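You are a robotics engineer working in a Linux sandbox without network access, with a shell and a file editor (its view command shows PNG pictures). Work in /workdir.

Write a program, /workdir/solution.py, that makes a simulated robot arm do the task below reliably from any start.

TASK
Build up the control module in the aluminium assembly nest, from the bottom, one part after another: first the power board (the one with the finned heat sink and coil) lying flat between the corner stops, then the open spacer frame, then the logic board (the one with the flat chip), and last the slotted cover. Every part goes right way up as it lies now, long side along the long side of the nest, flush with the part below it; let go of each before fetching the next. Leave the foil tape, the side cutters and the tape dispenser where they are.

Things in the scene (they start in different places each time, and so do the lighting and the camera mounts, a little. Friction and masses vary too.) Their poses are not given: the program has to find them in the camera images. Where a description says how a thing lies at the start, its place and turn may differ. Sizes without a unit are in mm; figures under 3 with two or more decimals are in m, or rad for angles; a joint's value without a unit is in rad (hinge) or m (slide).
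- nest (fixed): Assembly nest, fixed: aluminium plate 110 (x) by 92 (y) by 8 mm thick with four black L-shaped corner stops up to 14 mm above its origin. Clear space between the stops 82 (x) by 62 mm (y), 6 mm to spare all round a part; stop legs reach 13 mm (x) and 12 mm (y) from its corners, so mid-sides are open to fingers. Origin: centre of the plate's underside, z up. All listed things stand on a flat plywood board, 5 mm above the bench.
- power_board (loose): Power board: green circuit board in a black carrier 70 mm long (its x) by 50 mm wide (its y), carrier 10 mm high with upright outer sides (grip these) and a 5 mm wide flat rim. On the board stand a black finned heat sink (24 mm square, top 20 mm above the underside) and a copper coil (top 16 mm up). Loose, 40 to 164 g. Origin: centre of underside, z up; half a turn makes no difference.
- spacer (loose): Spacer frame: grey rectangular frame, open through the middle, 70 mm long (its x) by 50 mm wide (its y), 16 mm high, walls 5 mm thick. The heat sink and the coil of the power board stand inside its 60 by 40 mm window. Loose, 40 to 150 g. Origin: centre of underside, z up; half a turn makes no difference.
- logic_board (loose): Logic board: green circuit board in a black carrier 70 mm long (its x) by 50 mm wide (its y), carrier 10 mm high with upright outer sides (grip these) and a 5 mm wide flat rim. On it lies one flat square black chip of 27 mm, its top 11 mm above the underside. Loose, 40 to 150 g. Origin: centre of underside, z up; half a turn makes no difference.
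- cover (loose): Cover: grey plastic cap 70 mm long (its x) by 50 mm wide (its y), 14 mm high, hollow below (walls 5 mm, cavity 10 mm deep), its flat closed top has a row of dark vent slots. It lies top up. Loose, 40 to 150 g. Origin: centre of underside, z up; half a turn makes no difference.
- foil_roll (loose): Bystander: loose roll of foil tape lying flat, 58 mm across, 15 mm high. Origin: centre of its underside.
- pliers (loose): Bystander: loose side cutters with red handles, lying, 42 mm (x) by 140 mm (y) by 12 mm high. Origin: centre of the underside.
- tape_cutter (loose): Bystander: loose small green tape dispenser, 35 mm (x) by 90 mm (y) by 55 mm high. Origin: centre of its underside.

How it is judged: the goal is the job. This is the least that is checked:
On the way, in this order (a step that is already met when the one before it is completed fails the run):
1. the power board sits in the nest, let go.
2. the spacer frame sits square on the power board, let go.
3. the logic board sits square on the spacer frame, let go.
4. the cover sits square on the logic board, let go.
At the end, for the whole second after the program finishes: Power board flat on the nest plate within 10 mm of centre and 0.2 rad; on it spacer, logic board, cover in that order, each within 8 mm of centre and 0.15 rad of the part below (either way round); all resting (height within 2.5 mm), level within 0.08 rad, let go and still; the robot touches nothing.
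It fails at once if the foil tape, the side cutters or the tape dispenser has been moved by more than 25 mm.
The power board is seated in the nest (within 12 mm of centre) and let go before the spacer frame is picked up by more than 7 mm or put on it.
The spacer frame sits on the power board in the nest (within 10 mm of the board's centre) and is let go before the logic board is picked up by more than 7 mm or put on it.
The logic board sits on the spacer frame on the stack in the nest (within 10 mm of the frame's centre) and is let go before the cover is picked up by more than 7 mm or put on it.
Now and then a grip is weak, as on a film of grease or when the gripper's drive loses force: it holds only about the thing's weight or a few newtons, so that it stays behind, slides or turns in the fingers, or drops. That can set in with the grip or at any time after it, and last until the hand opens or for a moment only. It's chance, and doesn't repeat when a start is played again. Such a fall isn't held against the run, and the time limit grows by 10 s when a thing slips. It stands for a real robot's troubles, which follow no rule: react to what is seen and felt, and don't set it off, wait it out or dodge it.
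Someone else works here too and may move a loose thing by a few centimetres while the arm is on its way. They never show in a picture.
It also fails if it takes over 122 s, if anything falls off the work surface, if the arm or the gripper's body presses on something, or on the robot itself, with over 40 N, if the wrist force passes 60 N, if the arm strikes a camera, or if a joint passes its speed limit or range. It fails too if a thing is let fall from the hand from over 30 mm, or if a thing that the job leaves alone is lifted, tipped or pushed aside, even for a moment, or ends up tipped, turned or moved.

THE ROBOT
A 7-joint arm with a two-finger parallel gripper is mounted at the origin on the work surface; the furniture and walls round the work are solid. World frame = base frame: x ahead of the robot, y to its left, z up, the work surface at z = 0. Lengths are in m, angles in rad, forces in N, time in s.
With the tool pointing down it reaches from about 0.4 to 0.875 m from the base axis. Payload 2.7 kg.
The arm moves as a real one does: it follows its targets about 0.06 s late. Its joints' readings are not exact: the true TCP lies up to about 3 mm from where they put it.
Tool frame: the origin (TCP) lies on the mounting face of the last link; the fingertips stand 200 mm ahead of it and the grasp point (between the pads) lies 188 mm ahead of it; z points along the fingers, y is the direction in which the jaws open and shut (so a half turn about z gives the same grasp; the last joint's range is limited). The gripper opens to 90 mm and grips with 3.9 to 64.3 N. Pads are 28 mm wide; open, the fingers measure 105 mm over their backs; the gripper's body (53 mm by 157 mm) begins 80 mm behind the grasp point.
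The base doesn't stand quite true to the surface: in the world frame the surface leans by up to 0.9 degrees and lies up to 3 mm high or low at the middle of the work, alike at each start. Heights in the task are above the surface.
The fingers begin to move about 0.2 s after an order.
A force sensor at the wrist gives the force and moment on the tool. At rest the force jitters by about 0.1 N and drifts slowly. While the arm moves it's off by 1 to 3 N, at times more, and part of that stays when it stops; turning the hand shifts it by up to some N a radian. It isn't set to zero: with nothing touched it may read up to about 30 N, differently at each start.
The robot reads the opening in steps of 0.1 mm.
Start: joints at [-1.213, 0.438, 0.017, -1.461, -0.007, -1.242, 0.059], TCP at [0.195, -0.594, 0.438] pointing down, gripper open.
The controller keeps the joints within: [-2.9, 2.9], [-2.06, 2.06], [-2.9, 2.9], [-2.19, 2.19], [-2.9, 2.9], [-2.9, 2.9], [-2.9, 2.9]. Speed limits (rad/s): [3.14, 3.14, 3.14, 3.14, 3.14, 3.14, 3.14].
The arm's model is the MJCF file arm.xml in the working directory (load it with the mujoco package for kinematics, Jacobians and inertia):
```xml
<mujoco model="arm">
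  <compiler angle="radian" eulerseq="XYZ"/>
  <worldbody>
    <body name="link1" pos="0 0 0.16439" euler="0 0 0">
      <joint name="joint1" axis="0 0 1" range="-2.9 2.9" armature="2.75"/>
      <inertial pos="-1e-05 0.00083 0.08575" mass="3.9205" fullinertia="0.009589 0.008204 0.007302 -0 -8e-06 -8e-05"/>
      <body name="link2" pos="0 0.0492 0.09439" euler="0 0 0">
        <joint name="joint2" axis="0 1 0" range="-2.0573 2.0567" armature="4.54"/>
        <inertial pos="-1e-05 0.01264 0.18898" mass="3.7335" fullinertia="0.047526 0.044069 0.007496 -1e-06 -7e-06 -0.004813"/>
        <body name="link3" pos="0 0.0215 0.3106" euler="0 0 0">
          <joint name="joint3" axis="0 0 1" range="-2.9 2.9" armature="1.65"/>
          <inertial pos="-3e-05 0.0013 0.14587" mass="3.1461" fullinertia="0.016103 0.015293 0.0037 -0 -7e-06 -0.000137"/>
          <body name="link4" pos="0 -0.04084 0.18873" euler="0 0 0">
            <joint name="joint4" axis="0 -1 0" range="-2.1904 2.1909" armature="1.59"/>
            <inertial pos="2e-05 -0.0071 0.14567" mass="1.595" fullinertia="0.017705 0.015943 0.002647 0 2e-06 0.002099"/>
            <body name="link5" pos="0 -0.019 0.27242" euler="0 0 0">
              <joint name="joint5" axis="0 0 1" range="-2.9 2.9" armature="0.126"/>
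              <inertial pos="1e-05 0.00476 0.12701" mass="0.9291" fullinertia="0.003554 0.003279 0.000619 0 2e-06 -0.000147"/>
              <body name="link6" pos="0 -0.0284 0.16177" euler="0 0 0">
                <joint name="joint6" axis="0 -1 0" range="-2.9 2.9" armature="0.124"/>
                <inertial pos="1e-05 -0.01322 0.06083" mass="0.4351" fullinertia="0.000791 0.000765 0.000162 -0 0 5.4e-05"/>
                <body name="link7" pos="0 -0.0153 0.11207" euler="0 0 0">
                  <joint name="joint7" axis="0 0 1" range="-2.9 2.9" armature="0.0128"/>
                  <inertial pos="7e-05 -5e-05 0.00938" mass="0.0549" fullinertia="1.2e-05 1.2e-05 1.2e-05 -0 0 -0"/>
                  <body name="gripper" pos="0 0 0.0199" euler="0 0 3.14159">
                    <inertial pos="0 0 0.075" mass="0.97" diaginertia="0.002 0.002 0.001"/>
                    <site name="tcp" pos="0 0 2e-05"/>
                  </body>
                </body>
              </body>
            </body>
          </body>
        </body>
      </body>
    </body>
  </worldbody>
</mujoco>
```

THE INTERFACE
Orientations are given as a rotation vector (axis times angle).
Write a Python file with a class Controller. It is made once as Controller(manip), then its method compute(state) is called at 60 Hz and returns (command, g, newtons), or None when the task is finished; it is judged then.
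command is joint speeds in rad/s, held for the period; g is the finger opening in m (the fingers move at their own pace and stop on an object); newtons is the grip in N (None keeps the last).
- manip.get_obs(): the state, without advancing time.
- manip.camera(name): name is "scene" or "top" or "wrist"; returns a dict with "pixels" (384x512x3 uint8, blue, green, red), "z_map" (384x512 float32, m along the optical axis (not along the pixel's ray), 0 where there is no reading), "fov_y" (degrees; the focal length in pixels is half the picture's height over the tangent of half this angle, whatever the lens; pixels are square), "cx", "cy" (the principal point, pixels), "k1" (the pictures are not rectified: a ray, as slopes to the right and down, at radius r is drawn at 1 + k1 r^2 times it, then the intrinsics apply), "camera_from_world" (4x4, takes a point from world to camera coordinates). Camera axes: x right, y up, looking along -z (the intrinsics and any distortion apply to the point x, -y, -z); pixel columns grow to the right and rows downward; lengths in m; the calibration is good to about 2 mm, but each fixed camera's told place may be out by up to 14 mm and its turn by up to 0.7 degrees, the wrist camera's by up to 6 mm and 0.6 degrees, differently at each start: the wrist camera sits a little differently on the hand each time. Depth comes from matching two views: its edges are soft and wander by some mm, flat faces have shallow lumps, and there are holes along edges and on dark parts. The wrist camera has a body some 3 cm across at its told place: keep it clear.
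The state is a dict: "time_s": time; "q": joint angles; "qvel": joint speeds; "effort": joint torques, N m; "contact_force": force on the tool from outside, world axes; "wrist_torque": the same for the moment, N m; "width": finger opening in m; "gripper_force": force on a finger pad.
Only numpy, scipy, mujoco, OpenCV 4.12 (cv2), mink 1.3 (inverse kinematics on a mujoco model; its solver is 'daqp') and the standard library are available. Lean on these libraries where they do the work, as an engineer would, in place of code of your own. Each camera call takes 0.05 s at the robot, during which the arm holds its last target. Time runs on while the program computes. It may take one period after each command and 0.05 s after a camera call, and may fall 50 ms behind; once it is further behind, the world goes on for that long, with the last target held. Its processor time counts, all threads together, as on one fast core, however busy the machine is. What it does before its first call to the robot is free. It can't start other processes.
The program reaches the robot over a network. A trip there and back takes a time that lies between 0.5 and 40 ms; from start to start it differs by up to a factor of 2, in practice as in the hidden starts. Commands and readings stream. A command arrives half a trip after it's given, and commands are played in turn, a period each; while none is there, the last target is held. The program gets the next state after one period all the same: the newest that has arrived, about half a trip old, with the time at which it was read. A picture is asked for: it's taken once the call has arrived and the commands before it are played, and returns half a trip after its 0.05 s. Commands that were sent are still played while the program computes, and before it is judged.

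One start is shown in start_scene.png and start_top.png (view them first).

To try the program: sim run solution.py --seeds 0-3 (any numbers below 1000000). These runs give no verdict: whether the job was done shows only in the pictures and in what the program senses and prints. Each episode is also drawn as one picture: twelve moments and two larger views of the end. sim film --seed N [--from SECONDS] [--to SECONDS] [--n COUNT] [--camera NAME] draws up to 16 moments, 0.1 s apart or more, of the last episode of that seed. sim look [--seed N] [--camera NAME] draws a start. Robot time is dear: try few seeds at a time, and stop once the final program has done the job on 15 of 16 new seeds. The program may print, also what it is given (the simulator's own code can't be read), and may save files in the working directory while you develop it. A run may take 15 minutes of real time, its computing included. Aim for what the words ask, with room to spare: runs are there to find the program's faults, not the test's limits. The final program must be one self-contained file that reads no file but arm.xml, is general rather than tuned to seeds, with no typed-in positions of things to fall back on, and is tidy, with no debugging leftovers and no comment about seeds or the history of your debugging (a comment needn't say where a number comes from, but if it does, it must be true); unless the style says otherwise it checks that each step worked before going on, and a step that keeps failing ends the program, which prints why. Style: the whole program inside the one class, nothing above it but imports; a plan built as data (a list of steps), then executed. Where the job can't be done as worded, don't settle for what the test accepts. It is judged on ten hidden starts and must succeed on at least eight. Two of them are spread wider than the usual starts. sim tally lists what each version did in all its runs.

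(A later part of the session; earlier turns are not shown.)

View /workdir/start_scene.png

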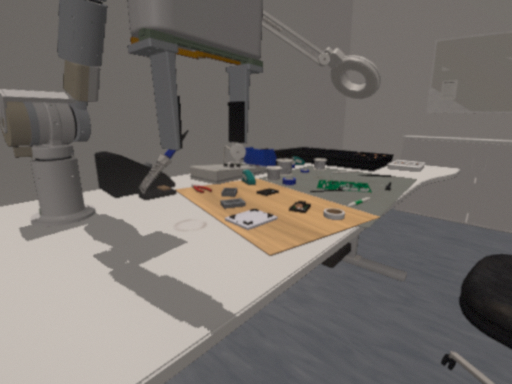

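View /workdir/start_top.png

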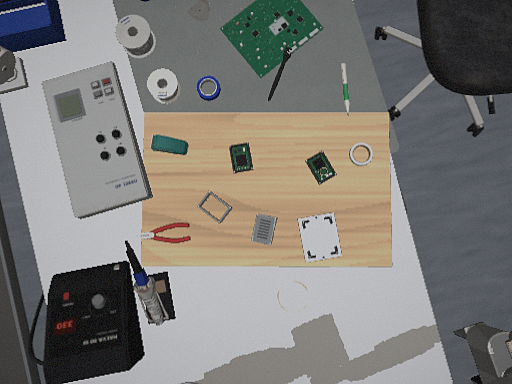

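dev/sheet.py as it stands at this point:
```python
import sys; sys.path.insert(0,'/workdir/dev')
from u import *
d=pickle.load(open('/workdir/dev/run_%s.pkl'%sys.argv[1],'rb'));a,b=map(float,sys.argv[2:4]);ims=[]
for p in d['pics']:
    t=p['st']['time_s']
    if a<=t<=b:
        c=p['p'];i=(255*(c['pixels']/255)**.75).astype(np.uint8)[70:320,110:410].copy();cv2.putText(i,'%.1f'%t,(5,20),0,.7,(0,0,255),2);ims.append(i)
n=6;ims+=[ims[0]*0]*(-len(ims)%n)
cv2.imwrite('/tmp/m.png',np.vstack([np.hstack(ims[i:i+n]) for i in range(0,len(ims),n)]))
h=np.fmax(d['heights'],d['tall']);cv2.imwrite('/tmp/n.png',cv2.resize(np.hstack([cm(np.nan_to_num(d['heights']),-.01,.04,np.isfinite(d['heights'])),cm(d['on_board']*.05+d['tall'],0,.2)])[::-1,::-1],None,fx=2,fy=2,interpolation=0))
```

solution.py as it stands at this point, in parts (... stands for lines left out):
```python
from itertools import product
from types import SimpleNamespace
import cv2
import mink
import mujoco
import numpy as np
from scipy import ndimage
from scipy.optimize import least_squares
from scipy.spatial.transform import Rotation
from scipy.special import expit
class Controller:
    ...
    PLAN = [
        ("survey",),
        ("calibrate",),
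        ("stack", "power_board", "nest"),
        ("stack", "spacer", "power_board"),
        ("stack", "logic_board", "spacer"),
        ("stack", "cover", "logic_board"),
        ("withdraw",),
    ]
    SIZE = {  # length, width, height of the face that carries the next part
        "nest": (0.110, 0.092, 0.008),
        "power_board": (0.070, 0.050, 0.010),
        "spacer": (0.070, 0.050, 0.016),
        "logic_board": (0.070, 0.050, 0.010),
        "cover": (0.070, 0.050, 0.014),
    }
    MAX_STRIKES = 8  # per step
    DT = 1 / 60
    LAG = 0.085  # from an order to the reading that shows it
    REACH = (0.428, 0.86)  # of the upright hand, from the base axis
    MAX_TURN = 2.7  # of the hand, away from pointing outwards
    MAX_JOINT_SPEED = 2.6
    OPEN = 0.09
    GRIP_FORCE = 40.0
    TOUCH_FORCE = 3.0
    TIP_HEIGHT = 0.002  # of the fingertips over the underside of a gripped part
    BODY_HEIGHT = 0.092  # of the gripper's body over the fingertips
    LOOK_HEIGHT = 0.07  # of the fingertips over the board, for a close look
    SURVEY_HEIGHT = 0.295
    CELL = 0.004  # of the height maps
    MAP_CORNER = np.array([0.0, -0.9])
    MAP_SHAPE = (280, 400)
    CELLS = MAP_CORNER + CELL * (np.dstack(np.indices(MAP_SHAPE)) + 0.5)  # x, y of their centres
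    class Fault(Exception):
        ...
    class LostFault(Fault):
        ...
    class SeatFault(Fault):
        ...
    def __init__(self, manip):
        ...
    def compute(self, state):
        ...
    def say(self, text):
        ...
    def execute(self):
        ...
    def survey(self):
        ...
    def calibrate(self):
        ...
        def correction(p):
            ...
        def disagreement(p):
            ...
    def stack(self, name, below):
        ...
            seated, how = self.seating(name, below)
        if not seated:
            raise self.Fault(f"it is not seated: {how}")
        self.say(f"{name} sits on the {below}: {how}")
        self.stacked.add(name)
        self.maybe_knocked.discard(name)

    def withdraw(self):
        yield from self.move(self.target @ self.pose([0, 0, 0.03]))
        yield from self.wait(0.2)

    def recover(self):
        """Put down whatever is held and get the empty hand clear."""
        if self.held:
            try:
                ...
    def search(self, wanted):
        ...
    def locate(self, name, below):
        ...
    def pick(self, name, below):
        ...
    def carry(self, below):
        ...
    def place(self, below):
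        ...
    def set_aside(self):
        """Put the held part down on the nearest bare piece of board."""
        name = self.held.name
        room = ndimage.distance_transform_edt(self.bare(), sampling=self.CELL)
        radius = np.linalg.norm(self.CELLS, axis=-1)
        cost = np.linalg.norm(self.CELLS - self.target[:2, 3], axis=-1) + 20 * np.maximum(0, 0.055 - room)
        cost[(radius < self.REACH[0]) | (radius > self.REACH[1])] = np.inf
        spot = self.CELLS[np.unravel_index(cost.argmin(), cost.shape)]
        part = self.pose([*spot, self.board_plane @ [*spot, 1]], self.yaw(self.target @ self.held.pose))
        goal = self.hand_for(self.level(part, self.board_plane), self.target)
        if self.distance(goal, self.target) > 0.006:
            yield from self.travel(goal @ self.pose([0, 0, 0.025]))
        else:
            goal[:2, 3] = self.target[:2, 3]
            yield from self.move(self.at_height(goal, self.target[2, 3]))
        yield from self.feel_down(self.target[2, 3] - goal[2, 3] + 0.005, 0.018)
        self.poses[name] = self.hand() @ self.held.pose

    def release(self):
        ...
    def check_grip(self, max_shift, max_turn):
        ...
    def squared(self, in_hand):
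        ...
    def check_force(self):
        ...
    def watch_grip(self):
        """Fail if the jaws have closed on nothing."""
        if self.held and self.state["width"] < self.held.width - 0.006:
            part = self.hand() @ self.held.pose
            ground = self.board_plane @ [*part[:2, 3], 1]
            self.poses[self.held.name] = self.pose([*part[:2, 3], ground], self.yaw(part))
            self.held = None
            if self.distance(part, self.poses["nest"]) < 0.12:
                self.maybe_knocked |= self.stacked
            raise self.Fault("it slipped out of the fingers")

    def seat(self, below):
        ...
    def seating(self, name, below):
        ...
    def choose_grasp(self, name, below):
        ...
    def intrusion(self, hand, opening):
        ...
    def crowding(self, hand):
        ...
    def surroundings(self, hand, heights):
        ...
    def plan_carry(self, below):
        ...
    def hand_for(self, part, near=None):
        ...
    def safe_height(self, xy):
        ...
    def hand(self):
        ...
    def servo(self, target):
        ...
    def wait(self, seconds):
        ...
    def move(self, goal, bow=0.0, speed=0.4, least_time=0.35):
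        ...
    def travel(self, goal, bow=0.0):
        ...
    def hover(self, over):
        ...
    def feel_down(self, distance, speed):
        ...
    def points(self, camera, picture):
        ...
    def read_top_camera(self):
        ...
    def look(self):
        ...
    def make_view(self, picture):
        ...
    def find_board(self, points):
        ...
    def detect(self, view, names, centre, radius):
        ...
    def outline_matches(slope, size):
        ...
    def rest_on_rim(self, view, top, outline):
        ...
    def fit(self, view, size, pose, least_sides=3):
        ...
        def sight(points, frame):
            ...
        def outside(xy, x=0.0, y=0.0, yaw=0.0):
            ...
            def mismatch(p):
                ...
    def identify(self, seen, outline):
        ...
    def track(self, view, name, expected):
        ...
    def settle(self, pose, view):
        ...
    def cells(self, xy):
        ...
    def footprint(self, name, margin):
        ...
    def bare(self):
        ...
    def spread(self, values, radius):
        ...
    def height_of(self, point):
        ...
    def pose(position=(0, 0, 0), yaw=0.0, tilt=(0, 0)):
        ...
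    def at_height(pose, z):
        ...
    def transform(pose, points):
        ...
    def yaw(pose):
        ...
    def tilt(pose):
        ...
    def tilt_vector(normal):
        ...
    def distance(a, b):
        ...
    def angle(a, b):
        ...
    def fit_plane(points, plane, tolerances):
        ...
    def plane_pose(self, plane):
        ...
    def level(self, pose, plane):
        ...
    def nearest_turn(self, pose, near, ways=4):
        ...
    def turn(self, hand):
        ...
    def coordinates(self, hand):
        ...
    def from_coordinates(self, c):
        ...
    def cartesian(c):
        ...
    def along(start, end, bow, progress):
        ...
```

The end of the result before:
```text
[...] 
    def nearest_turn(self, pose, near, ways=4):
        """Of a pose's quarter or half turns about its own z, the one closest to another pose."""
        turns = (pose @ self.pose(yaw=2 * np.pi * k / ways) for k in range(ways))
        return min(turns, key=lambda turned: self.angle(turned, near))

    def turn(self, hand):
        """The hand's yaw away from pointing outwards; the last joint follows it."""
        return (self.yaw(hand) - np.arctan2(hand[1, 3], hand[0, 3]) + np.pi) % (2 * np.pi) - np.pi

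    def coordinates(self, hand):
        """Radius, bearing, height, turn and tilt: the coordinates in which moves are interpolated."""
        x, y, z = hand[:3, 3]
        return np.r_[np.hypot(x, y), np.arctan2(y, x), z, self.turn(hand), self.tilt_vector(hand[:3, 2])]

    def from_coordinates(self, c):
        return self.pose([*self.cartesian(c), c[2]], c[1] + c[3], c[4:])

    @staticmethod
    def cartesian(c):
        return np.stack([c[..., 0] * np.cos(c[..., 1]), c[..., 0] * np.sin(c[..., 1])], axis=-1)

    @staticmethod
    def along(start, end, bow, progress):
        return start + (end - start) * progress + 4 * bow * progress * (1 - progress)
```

```bash
cd /workdir; python - <<'E'
s=open('solution.py').read()
def rep(a,b,n=1):
    global s
    assert s.count(a)==n,(a,s.count(a))
    s=s.replace(a,b)
rep('''        spot = self.CELLS[np''','''        if self.height_of(self.target[:3, 3]) > self.LOOK_HEIGHT:
            cost += self.spread(self.tall, 0.125) > self.BODY_HEIGHT  # don't come down beside tall clutter
        spot = self.CELLS[np''')
rep("yield from self.travel(goal @ self.pose([0, 0, 0.025]))","yield from self.travel(goal @ self.pose([0, 0, 0.035]))")
rep("yield from self.move(self.at_height(goal, self.target[2, 3]))","yield from self.move(self.at_height(goal, min(self.target[2, 3], goal[2, 3] + 0.04)))")
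rep('''    def withdraw(self):
''','''    def withdraw(self):
        """Leave the hand at rest well above the module."""
''')
rep('''            if self.distance(part, self.poses["nest"]) < 0.12:''','''            if self.distance(part, self.poses["nest"]) < 0.12:''')
open('solution.py','w').write(s)
E
sed -n '/def set_aside/,/def make_view/p' solution.py; sim run solution.py --seeds 100-103 | grep -v ': done'
```

```text
    def set_aside(self):
        """Put the held part down on the nearest bare piece of board."""
        name = self.held.name
        room = ndimage.distance_transform_edt(self.bare(), sampling=self.CELL)
        radius = np.linalg.norm(self.CELLS, axis=-1)
        cost = np.linalg.norm(self.CELLS - self.target[:2, 3], axis=-1) + 20 * np.maximum(0, 0.055 - room)
        cost[(radius < self.REACH[0]) | (radius > self.REACH[1])] = np.inf
        if self.height_of(self.target[:3, 3]) > self.LOOK_HEIGHT:
            cost += self.spread(self.tall, 0.125) > self.BODY_HEIGHT  # don't come down beside tall clutter
        spot = self.CELLS[np.unravel_index(cost.argmin(), cost.shape)]
        part = self.pose([*spot, self.board_plane @ [*spot, 1]], self.yaw(self.target @ self.held.pose))
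        goal = self.hand_for(self.level(part, self.board_plane), self.target)
        if self.distance(goal, self.target) > 0.006:
            yield from self.travel(goal @ self.pose([0, 0, 0.035]))
        else:
            goal[:2, 3] = self.target[:2, 3]
            yield from self.move(self.at_height(goal, min(self.target[2, 3], goal[2, 3] + 0.04)))
        yield from self.feel_down(self.target[2, 3] - goal[2, 3] + 0.005, 0.018)
        self.poses[name] = self.hand() @ self.held.pose

    def release(self):
        """Open the jaws and draw the fingers up past the part."""
        self.opening = min(self.OPEN, self.held.width + 0.026) if self.held else self.approach_opening
        self.held = None
        for _ in range(round(1.0 / self.DT)):
            yield self.servo(self.target)
            if self.state["width"] > self.opening - 0.003:
                break
        rise = 0.03 if self.tilt(self.target) > 0.05 else self.LOOK_HEIGHT - self.height_of(self.target[:3, 3])
        yield from self.move(self.target @ self.pose([0, 0, max(rise, 0.03)]), least_time=0.8)

    def check_grip(self, max_shift, max_turn):
        """Measure the held part between the fingers; fail if it has slipped by more than allowed."""
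        view = yield from self.look()
        held = self.held
        expected = view.hand @ held.pose
        seen = self.fit(view, self.SIZE[held.name], expected)
        part = seen.pose if seen else self.detect(view, [held.name], expected[:3, 3], 0.09).get(held.name)
        if part is None:
            raise self.Fault("it is not seen between the fingers")
        part = self.nearest_turn(part, expected, 2)
        held.pose = self.squared(np.linalg.inv(view.hand) @ part)
        shift, turn = np.linalg.norm(part[:3, 3] - expected[:3, 3]), self.angle(part, expected)
        if shift > max_shift or turn > max_turn:
            raise self.Fault(f"it slipped in the fingers by {shift * 1000:.1f} mm and {turn:.2f} rad")
        return view

    def squared(self, in_hand):
        """A pose in the hand as flat jaws allow it: square to them, pitched only if clearly so."""
        pitch = self.tilt_vector(in_hand[:3, 2])[1]
        quarters = round(self.yaw(in_hand) / (np.pi / 2))
        return self.pose(in_hand[:3, 3], quarters * np.pi / 2, [0, pitch if abs(pitch) > 0.025 else 0])

    def check_force(self):
        if self.state["gripper_force"] < 0.5 * self.GRIP_FORCE:
            raise self.Fault(f"the grip is only {self.state['gripper_force']:.1f} N")

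    def watch_grip(self):
        """Fail if the jaws have closed on nothing."""
        if self.held and self.state["width"] < self.held.width - 0.006:
            part = self.hand() @ self.held.pose
            ground = self.board_plane @ [*part[:2, 3], 1]
            self.poses[self.held.name] = self.pose([*part[:2, 3], ground], self.yaw(part))
            self.held = None
            if self.distance(part, self.poses["nest"]) < 0.12:
                self.maybe_knocked |= self.stacked
            raise self.Fault("it slipped out of the fingers")

    def seat(self, below):
        """Pose of a part that sits flush on the given thing."""
        return self.poses[below] @ self.pose([0, 0, self.SIZE[below][2]])

    def seating(self, name, below):
        """Whether a part sits flush on the one below, and its offsets in words."""
        seat = self.seat(below)
        part = self.nearest_turn(self.poses[name], seat, 2)
        off, high, turn = self.distance(part, seat), part[2, 3] - seat[2, 3], self.angle(part, seat)
        return (off < 0.0025 and abs(high) < 0.0025 and turn < 0.05,
                f"{off * 1000:.1f} mm off centre, {high * 1000:+.1f} mm in height, {turn:.3f} rad askew")

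    # -------------------------------------------------------------- planning

    def choose_grasp(self, name, below):
        """Hand pose, gripped width and opening that keep clearest of the surroundings, here and at the seat."""
        length, width, _ = self.SIZE[name]
        at_seat = [self.seat(below) @ self.pose(yaw=quarter * np.pi / 2) for quarter in range(4)]
        seat_costs = [self.crowding(hand) if abs(self.turn(hand)) < self.MAX_TURN else np.inf for hand in at_seat]
        options = []
        for quarter, gap in product(range(4), (0.028, 0.016)):
            grasp = self.poses[name] @ self.pose([0, 0, self.TIP_HEIGHT], quarter * np.pi / 2)
            if abs(self.turn(grasp)) > self.MAX_TURN:
                continue
            endwise = quarter % 2
            gripped = length if endwise else width
            opening = min(self.OPEN, gripped + gap)
            cost = (1000 * self.intrusion(grasp, opening) + self.crowding(grasp) + min(seat_costs[endwise::2])
                    + 3 * endwise + (gap < 0.02)
                    + 0.2 * abs(self.turn(grasp) - self.turn(self.target)) + 0.1 * abs(self.turn(grasp)))
            options.append((cost, grasp, gripped, opening))
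        return min(options, key=lambda option: option[0])[1:]

    def intrusion(self, hand, opening):
        """How far the things on the board would reach up into the fingers or the gripper's body."""
        x, y, z = self.surroundings(hand, np.where(self.heights < 0.08, self.heights, 0))
        fingers = (np.abs(x) < 0.017) & (np.abs(y) > opening / 2 - 0.002) & (np.abs(y) < opening / 2 + 0.011)
        body = (np.abs(x) < 0.035) & (np.abs(y) < 0.087)
        depths = np.r_[z[fingers] - 0.001, z[body] + 0.005 - self.BODY_HEIGHT, 0, 0, 0]
        return np.sort(depths)[-3]  # a stray cell or two doesn't count

    def crowding(self, hand):
        """A cost that grows as tall clutter comes within 5 cm of the gripper's body, the wrist or the camera."""
        x, y, z = self.surroundings(hand, self.tall)
        body = np.maximum(np.abs(x) - 0.027, np.abs(y) - 0.079)[z > self.BODY_HEIGHT - 0.01]
        wrist = np.hypot(x, y)[z > 0.16] - 0.05
        camera = np.hypot(x - self.mount[0, 3], y - self.mount[1, 3])[z > self.mount[2, 3] - 0.06] - 0.025
        return 30 * (1 - np.r_[body, wrist, camera, 0.05].min() / 0.05) ** 2

    def surroundings(self, hand, heights):
        """x, y, z in the hand's frame of what stands near it on a height map."""
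        xy = self.CELLS[heights > 0.004]
        points = np.c_[xy, heights[heights > 0.004] + xy @ self.board_plane[:2] + self.board_plane[2]]
        return self.transform(np.linalg.inv(hand), points[np.abs(xy - hand[:2, 3]).max(1) < 0.17]).T

    def plan_carry(self, below):
        """Choose a stop from which the seat is in view, and a way there that stays over bare board."""
        risk = np.where(self.bare(), 0, 1).astype(np.float32)
        for name in self.poses:
            risk[self.footprint(name, 0.012)] *= 0.2
        risk = self.spread(risk, 0.055)
        start = self.coordinates(self.target)
        progress = np.linspace(0, 1, 25)[:, None]
        options = []
        for half_turn in (0, np.pi):
            goal = self.hand_for(self.seat(below) @ self.pose(yaw=half_turn))
            if abs(self.turn(goal)) > self.MAX_TURN:
                continue
            over_seat = self.at_height(goal, max(goal[2, 3] + 0.016, self.safe_height(goal[None, :2, 3])))
            blocked = 0.2 * self.crowding(goal)
            for bearing in np.radians([-100, -70, -35, 0, 35, 70, 100]):
                standoff = over_seat @ self.pose([-0.1 * np.cos(bearing), 0.1 * np.sin(bearing), 0])
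                if abs(self.turn(standoff)) > self.MAX_TURN:
                    continue
                end = self.coordinates(standoff)
                across = np.array([(start[1] - end[1]) * end[0], end[0] - start[0]])
                across = across / (np.linalg.norm(across) + 1e-9) / [1, end[0]]
                for sideways in (0, -0.05, 0.05, -0.1, 0.1, -0.16, 0.16):
                    bow = np.r_[sideways * across, 0, 0, 0, 0]
                    route = self.along(start, end, bow, progress)
                    xy = self.cartesian(route)
                    length = np.linalg.norm(np.diff(xy, axis=0), axis=1).sum()
                    risks = risk[self.cells(xy)]
                    out_of_reach = max(0, self.REACH[0] - route[5:, 0].min(), route[5:, 0].max() - self.REACH[1])
                    cost = (max(length, 0.13 * abs(end[3] - start[3])) + 10 * length * risks.mean()
                            + 0.7 * risks[-1] + 100 * out_of_reach + blocked + 0.02 * abs(bearing))
                    options.append((cost, standoff, bow, over_seat))
        return min(options, key=lambda option: option[0])[1:]

    def hand_for(self, part, near=None):
        """Hand pose that gives the held part a pose; of the two ways round, the one close to `near`."""
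        hands = [part @ self.pose(yaw=yaw) @ np.linalg.inv(self.held.pose) for yaw in (0, np.pi)]
        return hands[0] if near is None else min(hands, key=lambda hand: self.angle(hand, near))

    def safe_height(self, xy):
        """Lowest z at which the hand can pass over all the given places."""
        cells = self.cells(xy)
        hanging = 0.035 * np.sin(self.tilt(self.held.pose)) - self.held.pose[2, 3] if self.held else 0.0
        for_fingers = self.spread(np.fmax(self.heights, self.tall), 0.056)[cells] + 0.012 + max(hanging, 0.002)
        for_body = self.spread(self.tall, 0.125)[cells] + 0.04 - self.BODY_HEIGHT
        needed = np.maximum(for_fingers, for_body)
        return (needed + xy @ self.board_plane[:2]).max() + self.board_plane[2]

    # ---------------------------------------------------------------- motion

    def hand(self):
        """Hand pose by the joint readings."""
        self.data.qpos[:] = self.state["q"]
        mujoco.mj_kinematics(self.model, self.data)
        hand = np.eye(4)
        hand[:3, :3], hand[:3, 3] = self.hand_site.xmat.reshape(3, 3), self.hand_site.xpos
        return hand

    def servo(self, target):
        """Joint speeds that take the hand to the target in one period."""
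        self.target = target
        aim = target.copy()
        aim[:2, 3] *= 1 - self.sag[0] / np.linalg.norm(aim[:2, 3])
        aim[2, 3] -= self.sag[1]
        self.ik_hand.set_target(mink.SE3.from_matrix(aim))
        speeds = mink.solve_ik(self.ik, [self.ik_hand, self.ik_posture], self.DT, "daqp",
                               damping=1e-6, limits=self.ik_limits)
        speeds /= max(1.0, np.abs(speeds).max() / self.MAX_JOINT_SPEED)
        self.ik.integrate_inplace(speeds, self.DT)
        return speeds

    def wait(self, seconds):
        for _ in range(round(seconds / self.DT)):
            yield self.servo(self.target)

    def move(self, goal, bow=0.0, speed=0.4, least_time=0.35):
        """Minimum-jerk move round the base; brakes and fails if the held part is lost."""
        start, end = self.coordinates(self.target), self.coordinates(goal)
        route = self.along(start, end, bow, np.linspace(0, 1, 15)[:, None])
        length = np.linalg.norm(np.diff(np.c_[self.cartesian(route), route[:, 2]], axis=0), axis=1).sum()
        turn = np.linalg.norm(end[3:] - start[3:])
        speed = min(speed, 0.3) if self.held else speed
        duration = max(least_time, 1.875 * length / speed, 2.0 * np.sqrt(length), 1.875 * turn / 2.2,
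                       0.75 * np.sqrt(turn))
        phase, rate, fault = 0.0, 1.0, None
        while phase < 1 and rate > 0:
            phase = min(1.0, phase + rate * self.DT / duration)
            progress = phase ** 3 * (10 - 15 * phase + 6 * phase ** 2)
            yield self.servo(self.from_coordinates(self.along(start, end, bow, progress)))
            if fault:
                rate -= self.DT / 0.2
            try:
                self.watch_grip()
            except self.Fault as lost:
                fault = lost
        if fault:
            raise fault

    def travel(self, goal, bow=0.0):
        """Rise as far as the things on the way require, cross over, and come down to the goal.

        A held part stays high enough to clear whatever is round the goal.
        """
        route = self.along(self.coordinates(self.target), self.coordinates(goal), bow,
                           np.linspace(0, 1, 40)[:, None])
        safe = self.safe_height(self.cartesian(route))
        if self.target[2, 3] < safe - 0.003:
            yield from self.move(self.at_height(self.target, safe))
        yield from self.move(self.at_height(goal, max(safe, goal[2, 3])), bow)
        floor = max(goal[2, 3], self.safe_height(goal[None, :2, 3])) if self.held else goal[2, 3]
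        if self.target[2, 3] - floor > (0.01 if self.held else 0.001):
            yield from self.move(self.at_height(goal, floor))

    def hover(self, over):
        """Bring the empty, upright hand to looking height over a pose."""
        self.opening = self.OPEN
        self.sag = self.measured_sag
        x, y, z = over[:3, 3]
        z = max(z + 0.04, self.board_plane @ [x, y, 1] + self.LOOK_HEIGHT, self.safe_height(over[None, :2, 3]))
        goal = self.pose([x, y, z], self.yaw(over))
        if self.distance(goal, self.target) > 0.01 or self.angle(goal, self.target) > 0.1:
            yield from self.travel(goal)
        elif abs(self.target[2, 3] - goal[2, 3]) > 0.015:
            yield from self.move(goal)

    def feel_down(self, distance, speed):
        """Creep along the fingers for a distance; stop early and return True on contact.

        A steady upright descent with an empty hand also serves to measure the arm's sag.
        """
        forces, errors = [], []
        for _ in range(14):
            yield self.servo(self.target)
            forces.append(self.state["contact_force"][2])
        limit = np.mean(forces[-4:]) + self.TOUCH_FORCE
        for _ in range(round(distance / speed / self.DT)):
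            yield self.servo(self.target @ self.pose([0, 0, -speed * self.DT]))
            self.watch_grip()
            error = self.coordinates(self.hand()) - self.coordinates(self.target)
            errors.append([error[0], error[2] - speed * self.LAG])
            if self.state["contact_force"][2] > limit:
                yield from self.wait(0.15)
                if self.state["contact_force"][2] > limit:
                    break
        else:
            yield from self.wait(0.12)
        if len(errors) > 40 and not self.held and self.tilt(self.target) < 0.04:
            self.measured_sag = np.clip(self.sag + np.median(errors[25:], axis=0), -0.003, 0.003)
        return self.state["contact_force"][2] > limit

    # ---------------------------------------------------------------- vision

    def points(self, camera, picture):
        """A picture's depth as points in the camera frame, and where they are valid."""
        depth = picture["z_map"]
        if camera not in self.rays:
            rows, cols = depth.shape
            focal = rows / 2 / np.tan(np.radians(picture["fov_y"]) / 2)
            intrinsics = np.array([[focal, 0, picture["cx"]], [0, focal, picture["cy"]], [0, 0, 1]])
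            pixels = np.dstack(np.meshgrid(np.arange(cols), np.arange(rows))).reshape(-1, 1, 2)
            slopes = cv2.undistortPoints(pixels.astype(float), intrinsics, np.array([picture["k1"], 0, 0, 0]))
            self.rays[camera] = np.dstack([slopes.reshape(rows, cols, 2), np.ones((rows, cols))]) * [1, -1, -1]
        return self.rays[camera] * depth[..., None], depth > 0

    def read_top_camera(self):
        """The top camera is aimed at the work area and sees the tall clutter round it."""
        picture = self.manip.camera("top")
        camera = np.linalg.inv(picture["camera_from_world"])
        self.work_centre = camera[:2, 3] - camera[:2, 2] * camera[2, 3] / camera[2, 2]
        points, valid = self.points("top", picture)
        points = self.transform(camera, points[valid])
        off_hand = np.linalg.norm(points[:, :2] - self.target[:2, 3], axis=1) > 0.15
        points = points[off_hand & (points[:, 2] > 0.075) & (points[:, 2] < 0.3)]
        np.maximum.at(self.tall, self.cells(points[:, :2]), points[:, 2])
        self.near_tall = self.spread(self.tall, 0.035) > 0.1

    def look(self):
        """Let the arm settle and take a wrist picture."""
        yield from self.wait(0.2)
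        self.watch_grip()
        return self.make_view(self.manip.camera("wrist"))

    def make_view(self, picture):
seed 100: ran (56.12 s, 1.42 s of it while the program computed)
  peaks (forces smoothed over 0.04 s; joint_speed as a share of its limit): {'wrist_N': 9.45, 'joint_speed': 0.7}
  printed:
    [ 20.4 s] power_board sits on the nest: 0.2 mm off centre, -0.4 mm in height, 0.001 rad askew
    [ 32.1 s] spacer sits on the power_board: 0.9 mm off centre, -0.0 mm in height, 0.013 rad askew
    [ 43.9 s] logic_board sits on the spacer: 0.7 mm off centre, +0.0 mm in height, 0.000 rad askew
    [ 54.2 s] cover sits on the logic_board: 0.4 mm off centre, +0.2 mm in height, 0.005 rad askew
seed 101: ran (55.16 s, 1.46 s of it while the program computed)
  peaks (forces smoothed over 0.04 s; joint_speed as a share of its limit): {'wrist_N': 9.71, 'joint_speed': 0.69}
  printed:
    [ 20.9 s] power_board sits on the nest: 0.7 mm off centre, -0.4 mm in height, 0.012 rad askew
    [ 30.9 s] spacer sits on the power_board: 0.6 mm off centre, +0.0 mm in height, 0.006 rad askew
    [ 43.3 s] logic_board sits on the spacer: 0.7 mm off centre, +0.1 mm in height, 0.006 rad askew
    [ 53.3 s] cover sits on the logic_board: 0.5 mm off centre, +0.2 mm in height, 0.004 rad askew
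seed 102: ran (62.83 s, 1.95 s of it while the program computed)
  peaks (forces smoothed over 0.04 s; joint_speed as a share of its limit): {'wrist_N': 22.92, 'joint_speed': 0.69}; upsets: ['power_board was moved 26 mm at 4.1 s']
  printed:
    [ 21.5 s] power_board sits on the nest: 1.0 mm off centre, -0.5 mm in height, 0.011 rad askew
    [ 32.3 s] spacer sits on the power_board: 0.2 mm off centre, -0.1 mm in height, 0.011 rad askew
    [ 42.9 s] logic_board sits on the spacer: 0.6 mm off centre, +0.2 mm in height, 0.004 rad askew
    [ 48.0 s] stack cover: the grip is only 7.5 N
    [ 60.9 s] cover sits on the logic_board: 0.7 mm off centre, +0.2 mm in height, 0.009 rad askew
seed 103: ran (56.45 s, 3.35 s of it while the program computed)
  peaks (forces smoothed over 0.04 s; joint_speed as a share of its limit): {'wrist_N': 10.14, 'joint_speed': 0.69}; upsets: ['power_board was moved 18 mm at 7.6 s']
  printed:
    [ 23.3 s] power_board sits on the nest: 0.2 mm off centre, -0.3 mm in height, 0.014 rad askew
    [ 33.6 s] spacer sits on the power_board: 0.6 mm off centre, -0.1 mm in height, 0.000 rad askew
    [ 43.6 s] logic_board sits on the spacer: 0.5 mm off centre, +0.2 mm in height, 0.003 rad askew
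    [ 54.5 s] cover sits on the logic_board: 0.4 mm off centre, +0.1 mm in height, 0.002 rad askew
seed 100 drawn, picture: /workdir/pics/film_51_100.png
seed 101 drawn, picture: /workdir/pics/film_51_101.png
seed 102 drawn, picture: /workdir/pics/film_51_102.png
seed 103 drawn, picture: /workdir/pics/film_51_103.png
4 run
```

```bash
cd /workdir; md5sum solution.py; sim run solution.py --seeds 104-109 | grep -vE 'stack.*: done|withdraw|drawn|printed'
```

```text
bca8a8353d5c92fe413d5f6311109358  solution.py
seed 104: ran (64.66 s, 1.77 s of it while the program computed)
  peaks (forces smoothed over 0.04 s; joint_speed as a share of its limit): {'wrist_N': 21.39, 'joint_speed': 0.7}
    [  2.3 s] survey: done
    [ 10.1 s] calibrate: done
    [ 21.5 s] power_board sits on the nest: 0.8 mm off centre, -0.5 mm in height, 0.002 rad askew
    [ 31.4 s] spacer sits on the power_board: 0.4 mm off centre, +0.0 mm in height, 0.004 rad askew
    [ 41.6 s] logic_board sits on the spacer: 0.6 mm off centre, -0.0 mm in height, 0.001 rad askew
    [ 50.2 s] stack cover: it slipped in the fingers by 5.8 mm and 0.02 rad
    [ 62.8 s] cover sits on the logic_board: 0.1 mm off centre, +0.0 mm in height, 0.010 rad askew
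seed 105: ran (55.93 s, 2.1 s of it while the program computed)
  peaks (forces smoothed over 0.04 s; joint_speed as a share of its limit): {'wrist_N': 13.62, 'joint_speed': 0.69}; upsets: ['power_board was moved 29 mm at 4.2 s']
    [  2.4 s] survey: done
    [ 10.1 s] calibrate: done
    [ 21.5 s] power_board sits on the nest: 0.3 mm off centre, -0.4 mm in height, 0.004 rad askew
    [ 32.6 s] spacer sits on the power_board: 0.2 mm off centre, -0.2 mm in height, 0.005 rad askew
    [ 43.3 s] logic_board sits on the spacer: 0.2 mm off centre, +0.1 mm in height, 0.006 rad askew
    [ 54.0 s] cover sits on the logic_board: 0.2 mm off centre, +0.2 mm in height, 0.008 rad askew
seed 106: ran (56.85 s, 1.6 s of it while the program computed)
  peaks (forces smoothed over 0.04 s; joint_speed as a share of its limit): {'wrist_N': 7.68, 'joint_speed': 0.7}
    [  2.2 s] survey: done
    [ 10.2 s] calibrate: done
    [ 21.8 s] power_board sits on the nest: 1.3 mm off centre, -0.3 mm in height, 0.003 rad askew
    [ 33.2 s] spacer sits on the power_board: 1.4 mm off centre, +0.0 mm in height, 0.000 rad askew
    [ 42.7 s] logic_board sits on the spacer: 0.8 mm off centre, -0.0 mm in height, 0.003 rad askew
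    [ 55.0 s] cover sits on the logic_board: 1.2 mm off centre, +0.1 mm in height, 0.007 rad askew
seed 107: ran (52.73 s, 1.72 s of it while the program computed)
  peaks (forces smoothed over 0.04 s; joint_speed as a share of its limit): {'wrist_N': 7.38, 'joint_speed': 0.69}
    [  2.3 s] survey: done
    [ 10.1 s] calibrate: done
    [ 20.3 s] power_board sits on the nest: 0.9 mm off centre, -0.7 mm in height, 0.010 rad askew
    [ 30.2 s] spacer sits on the power_board: 0.7 mm off centre, -0.1 mm in height, 0.006 rad askew
    [ 41.0 s] logic_board sits on the spacer: 0.5 mm off centre, -0.0 mm in height, 0.005 rad askew
    [ 50.8 s] cover sits on the logic_board: 0.2 mm off centre, -0.2 mm in height, 0.010 rad askew
seed 108: ran (52.79 s, 1.43 s of it while the program computed)
  peaks (forces smoothed over 0.04 s; joint_speed as a share of its limit): {'wrist_N': 13.87, 'joint_speed': 0.69}; upsets: ['power_board was moved 27 mm at 7.4 s']
    [  2.3 s] survey: done
    [  9.3 s] calibrate: done
    [ 21.8 s] power_board sits on the nest: 0.8 mm off centre, -0.2 mm in height, 0.000 rad askew
    [ 31.2 s] spacer sits on the power_board: 0.4 mm off centre, -0.0 mm in height, 0.002 rad askew
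    [ 41.1 s] logic_board sits on the spacer: 0.4 mm off centre, +0.2 mm in height, 0.000 rad askew
    [ 50.9 s] cover sits on the logic_board: 0.5 mm off centre, +0.1 mm in height, 0.010 rad askew
seed 109: ran (55.55 s, 1.72 s of it while the program computed)
  peaks (forces smoothed over 0.04 s; joint_speed as a share of its limit): {'wrist_N': 7.99, 'joint_speed': 0.69}
    [  2.3 s] survey: done
    [  9.9 s] calibrate: done
    [ 20.9 s] power_board sits on the nest: 0.3 mm off centre, -0.2 mm in height, 0.012 rad askew
    [ 32.2 s] spacer sits on the power_board: 0.5 mm off centre, -0.1 mm in height, 0.004 rad askew
    [ 43.4 s] logic_board sits on the spacer: 1.3 mm off centre, +0.2 mm in height, 0.004 rad askew
    [ 53.6 s] cover sits on the logic_board: 0.4 mm off centre, +0.2 mm in height, 0.006 rad askew
6 run
```

```bash
cd /workdir; sim run solution.py --seeds 110-115 | grep -vE 'stack.*: done|withdraw|drawn|printed'; python -c "
import cv2,glob,numpy as np
I=[]
for s in range(100,116):
    f=glob.glob('pics/film_*_%d.png'%s)[-1];i=cv2.imread(f);a=np.hstack([i[800:1020,190:420],cv2.resize(i[770:1020,720:1090],(326,220))]).copy();cv2.putText(a,str(s),(3,18),0,.6,(0,0,255),2);I.append(a)
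cv2.imwrite('/tmp/m.png',np.vstack([np.hstack(I[k:k+4]) for k in range(0,16,4)]))"
```

View /tmp/m.png

```text
seed 110: ran (54.32 s, 1.5 s of it while the program computed)
  peaks (forces smoothed over 0.04 s; joint_speed as a share of its limit): {'wrist_N': 9.05, 'joint_speed': 0.69}
    [  2.2 s] survey: done
    [ 10.2 s] calibrate: done
    [ 20.0 s] power_board sits on the nest: 0.8 mm off centre, -0.5 mm in height, 0.005 rad askew
    [ 30.4 s] spacer sits on the power_board: 0.2 mm off centre, -0.1 mm in height, 0.005 rad askew
    [ 42.3 s] logic_board sits on the spacer: 0.7 mm off centre, +0.2 mm in height, 0.009 rad askew
    [ 52.4 s] cover sits on the logic_board: 0.5 mm off centre, +0.1 mm in height, 0.003 rad askew
seed 111: ran (56.83 s, 1.49 s of it while the program computed)
  peaks (forces smoothed over 0.04 s; joint_speed as a share of its limit): {'wrist_N': 11.43, 'joint_speed': 0.7}
    [  2.3 s] survey: done
    [  9.8 s] calibrate: done
    [ 20.4 s] power_board sits on the nest: 0.7 mm off centre, -0.5 mm in height, 0.009 rad askew
    [ 30.2 s] spacer sits on the power_board: 0.4 mm off centre, +0.1 mm in height, 0.002 rad askew
    [ 40.0 s] logic_board sits on the spacer: 0.8 mm off centre, +0.1 mm in height, 0.008 rad askew
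    [ 44.7 s] stack cover: it slipped out of the fingers
    [ 54.9 s] cover sits on the logic_board: 0.5 mm off centre, +0.1 mm in height, 0.012 rad askew
seed 112: ran (56.5 s, 1.62 s of it while the program computed)
  peaks (forces smoothed over 0.04 s; joint_speed as a share of its limit): {'wrist_N': 15.46, 'joint_speed': 0.7}
    [  2.5 s] survey: done
    [ 10.0 s] calibrate: done
    [ 20.8 s] power_board sits on the nest: 0.9 mm off centre, -0.4 mm in height, 0.005 rad askew
    [ 32.3 s] spacer sits on the power_board: 0.5 mm off centre, +0.0 mm in height, 0.000 rad askew
    [ 43.8 s] logic_board sits on the spacer: 0.3 mm off centre, +0.1 mm in height, 0.002 rad askew
    [ 54.6 s] cover sits on the logic_board: 0.3 mm off centre, +0.1 mm in height, 0.007 rad askew
seed 113: ran (67.11 s, 1.44 s of it while the program computed)
  peaks (forces smoothed over 0.04 s; joint_speed as a share of its limit): {'wrist_N': 14.15, 'joint_speed': 0.69}
    [  2.3 s] survey: done
    [  9.7 s] calibrate: done
    [ 20.1 s] power_board sits on the nest: 0.3 mm off centre, -0.4 mm in height, 0.010 rad askew
    [ 24.8 s] stack spacer: it slipped out of the fingers
    [ 29.8 s] stack spacer: the grip is only 10.5 N
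    [ 41.7 s] spacer sits on the power_board: 0.5 mm off centre, +0.1 mm in height, 0.001 rad askew
    [ 52.9 s] logic_board sits on the spacer: 0.6 mm off centre, +0.1 mm in height, 0.006 rad askew
    [ 65.2 s] cover sits on the logic_board: 0.9 mm off centre, +0.1 mm in height, 0.001 rad askew
seed 114: ran (55.27 s, 1.15 s of it while the program computed)
  peaks (forces smoothed over 0.04 s; joint_speed as a share of its limit): {'wrist_N': 8.9, 'joint_speed': 0.69}
    [  2.2 s] survey: done
    [  9.4 s] calibrate: done
    [ 20.0 s] power_board sits on the nest: 1.3 mm off centre, -0.4 mm in height, 0.009 rad askew
    [ 31.8 s] spacer sits on the power_board: 0.4 mm off centre, +0.0 mm in height, 0.011 rad askew
    [ 41.8 s] logic_board sits on the spacer: 0.9 mm off centre, -0.0 mm in height, 0.001 rad askew
    [ 53.4 s] cover sits on the logic_board: 0.6 mm off centre, +0.1 mm in height, 0.010 rad askew
seed 115: ran (62.47 s, 2.3 s of it while the program computed)
  peaks (forces smoothed over 0.04 s; joint_speed as a share of its limit): {'wrist_N': 7.31, 'joint_speed': 0.69}
    [  2.3 s] survey: done
    [  9.4 s] calibrate: done
    [ 20.3 s] power_board sits on the nest: 1.2 mm off centre, -0.4 mm in height, 0.001 rad askew
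    [ 32.3 s] spacer sits on the power_board: 0.7 mm off centre, -0.0 mm in height, 0.007 rad askew
    [ 38.6 s] stack logic_board: it slipped out of the fingers
    [ 50.4 s] logic_board sits on the spacer: 0.6 mm off centre, +0.0 mm in height, 0.000 rad askew
    [ 60.6 s] cover sits on the logic_board: 0.6 mm off centre, +0.2 mm in height, 0.003 rad askew
6 run
```

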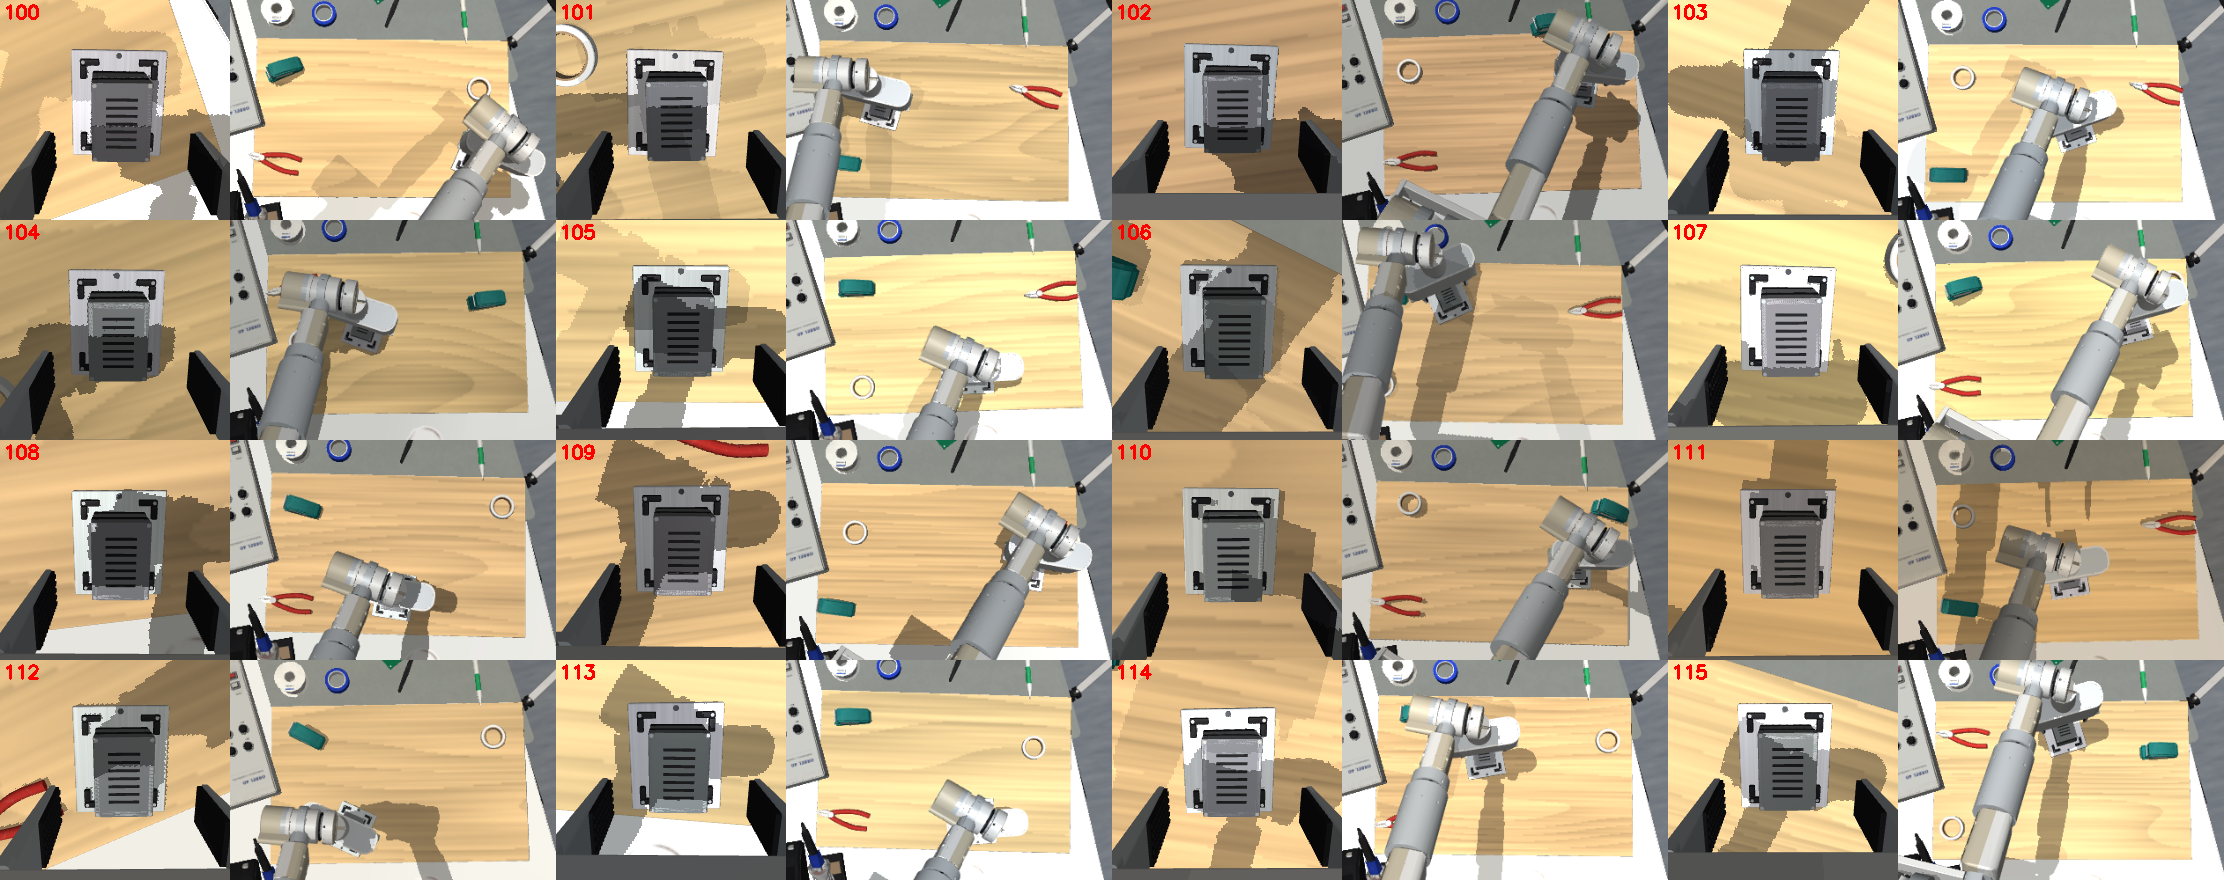

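```bash
cd /workdir; sim film --seed 115 --from 36.8 --to 41 --n 8 --camera wrist | tee /tmp/o; cp $(awk '{print $NF}' /tmp/o) /tmp/n.png; sim tally; rm -rf dev __pycache__; md5sum solution.py; grep -niE 'seed|debug|pickle|open\(' solution.py; ls
```

View /tmp/n.png

```text
picture: /workdir/pics/part_3_115.png
version 1, dev/grab.py: 2 runs, on seeds 0-1; peak wrist force 0 N, highest fall 0 mm, largest shift of a thing to be left alone 0 mm
version 2, dev/collect.py: 2 runs, on seeds 0-1; peak wrist force 14 N, highest fall 0 mm, largest shift of a thing to be left alone 0 mm
version 3, dev/dbg.py: 1 runs, on seeds 0; peak wrist force 17 N, highest fall 0 mm, largest shift of a thing to be left alone 0 mm
version 4, dev/dbg.py: 5 runs, on seeds 1-5; peak wrist force 16 N, highest fall 0 mm, largest shift of a thing to be left alone 0 mm
version 5, dev/t2.py: 1 runs, on seeds 4; peak wrist force 2 N, highest fall 0 mm, largest shift of a thing to be left alone 0 mm
version 6, dev/dbg2.py: 3 runs, on seeds 6-8; peak wrist force 21 N, highest fall 41 mm, largest shift of a thing to be left alone 0 mm
version 7, dev/dbg.py: 4 runs, on seeds 6,9-11; peak wrist force 13 N, highest fall 0 mm, largest shift of a thing to be left alone 0 mm
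version 8, dev/dbg2.py: 2 runs, on seeds 12-13; peak wrist force 20 N, highest fall 0 mm, largest shift of a thing to be left alone 0 mm
version 9, dev/t3.py: 20 runs, on seeds 13-32; peak wrist force 1 N, highest fall 0 mm, largest shift of a thing to be left alone 0 mm
version 10, dev/dbg.py: 5 runs, on seeds 19-21,25,28; peak wrist force 20 N, highest fall 0 mm, largest shift of a thing to be left alone 3 mm
version 11, dev/dbg.py: 2 runs, on seeds 20,28; peak wrist force 17 N, highest fall 0 mm, largest shift of a thing to be left alone 1 mm
version 12, solution.py as it stands: 16 runs, on seeds 100-115; peak wrist force 23 N, highest fall 29 mm, largest shift of a thing to be left alone 0 mm
bca8a8353d5c92fe413d5f6311109358  solution.py
arm.xml
pics
solution.py
start_scene.png
start_top.png
```

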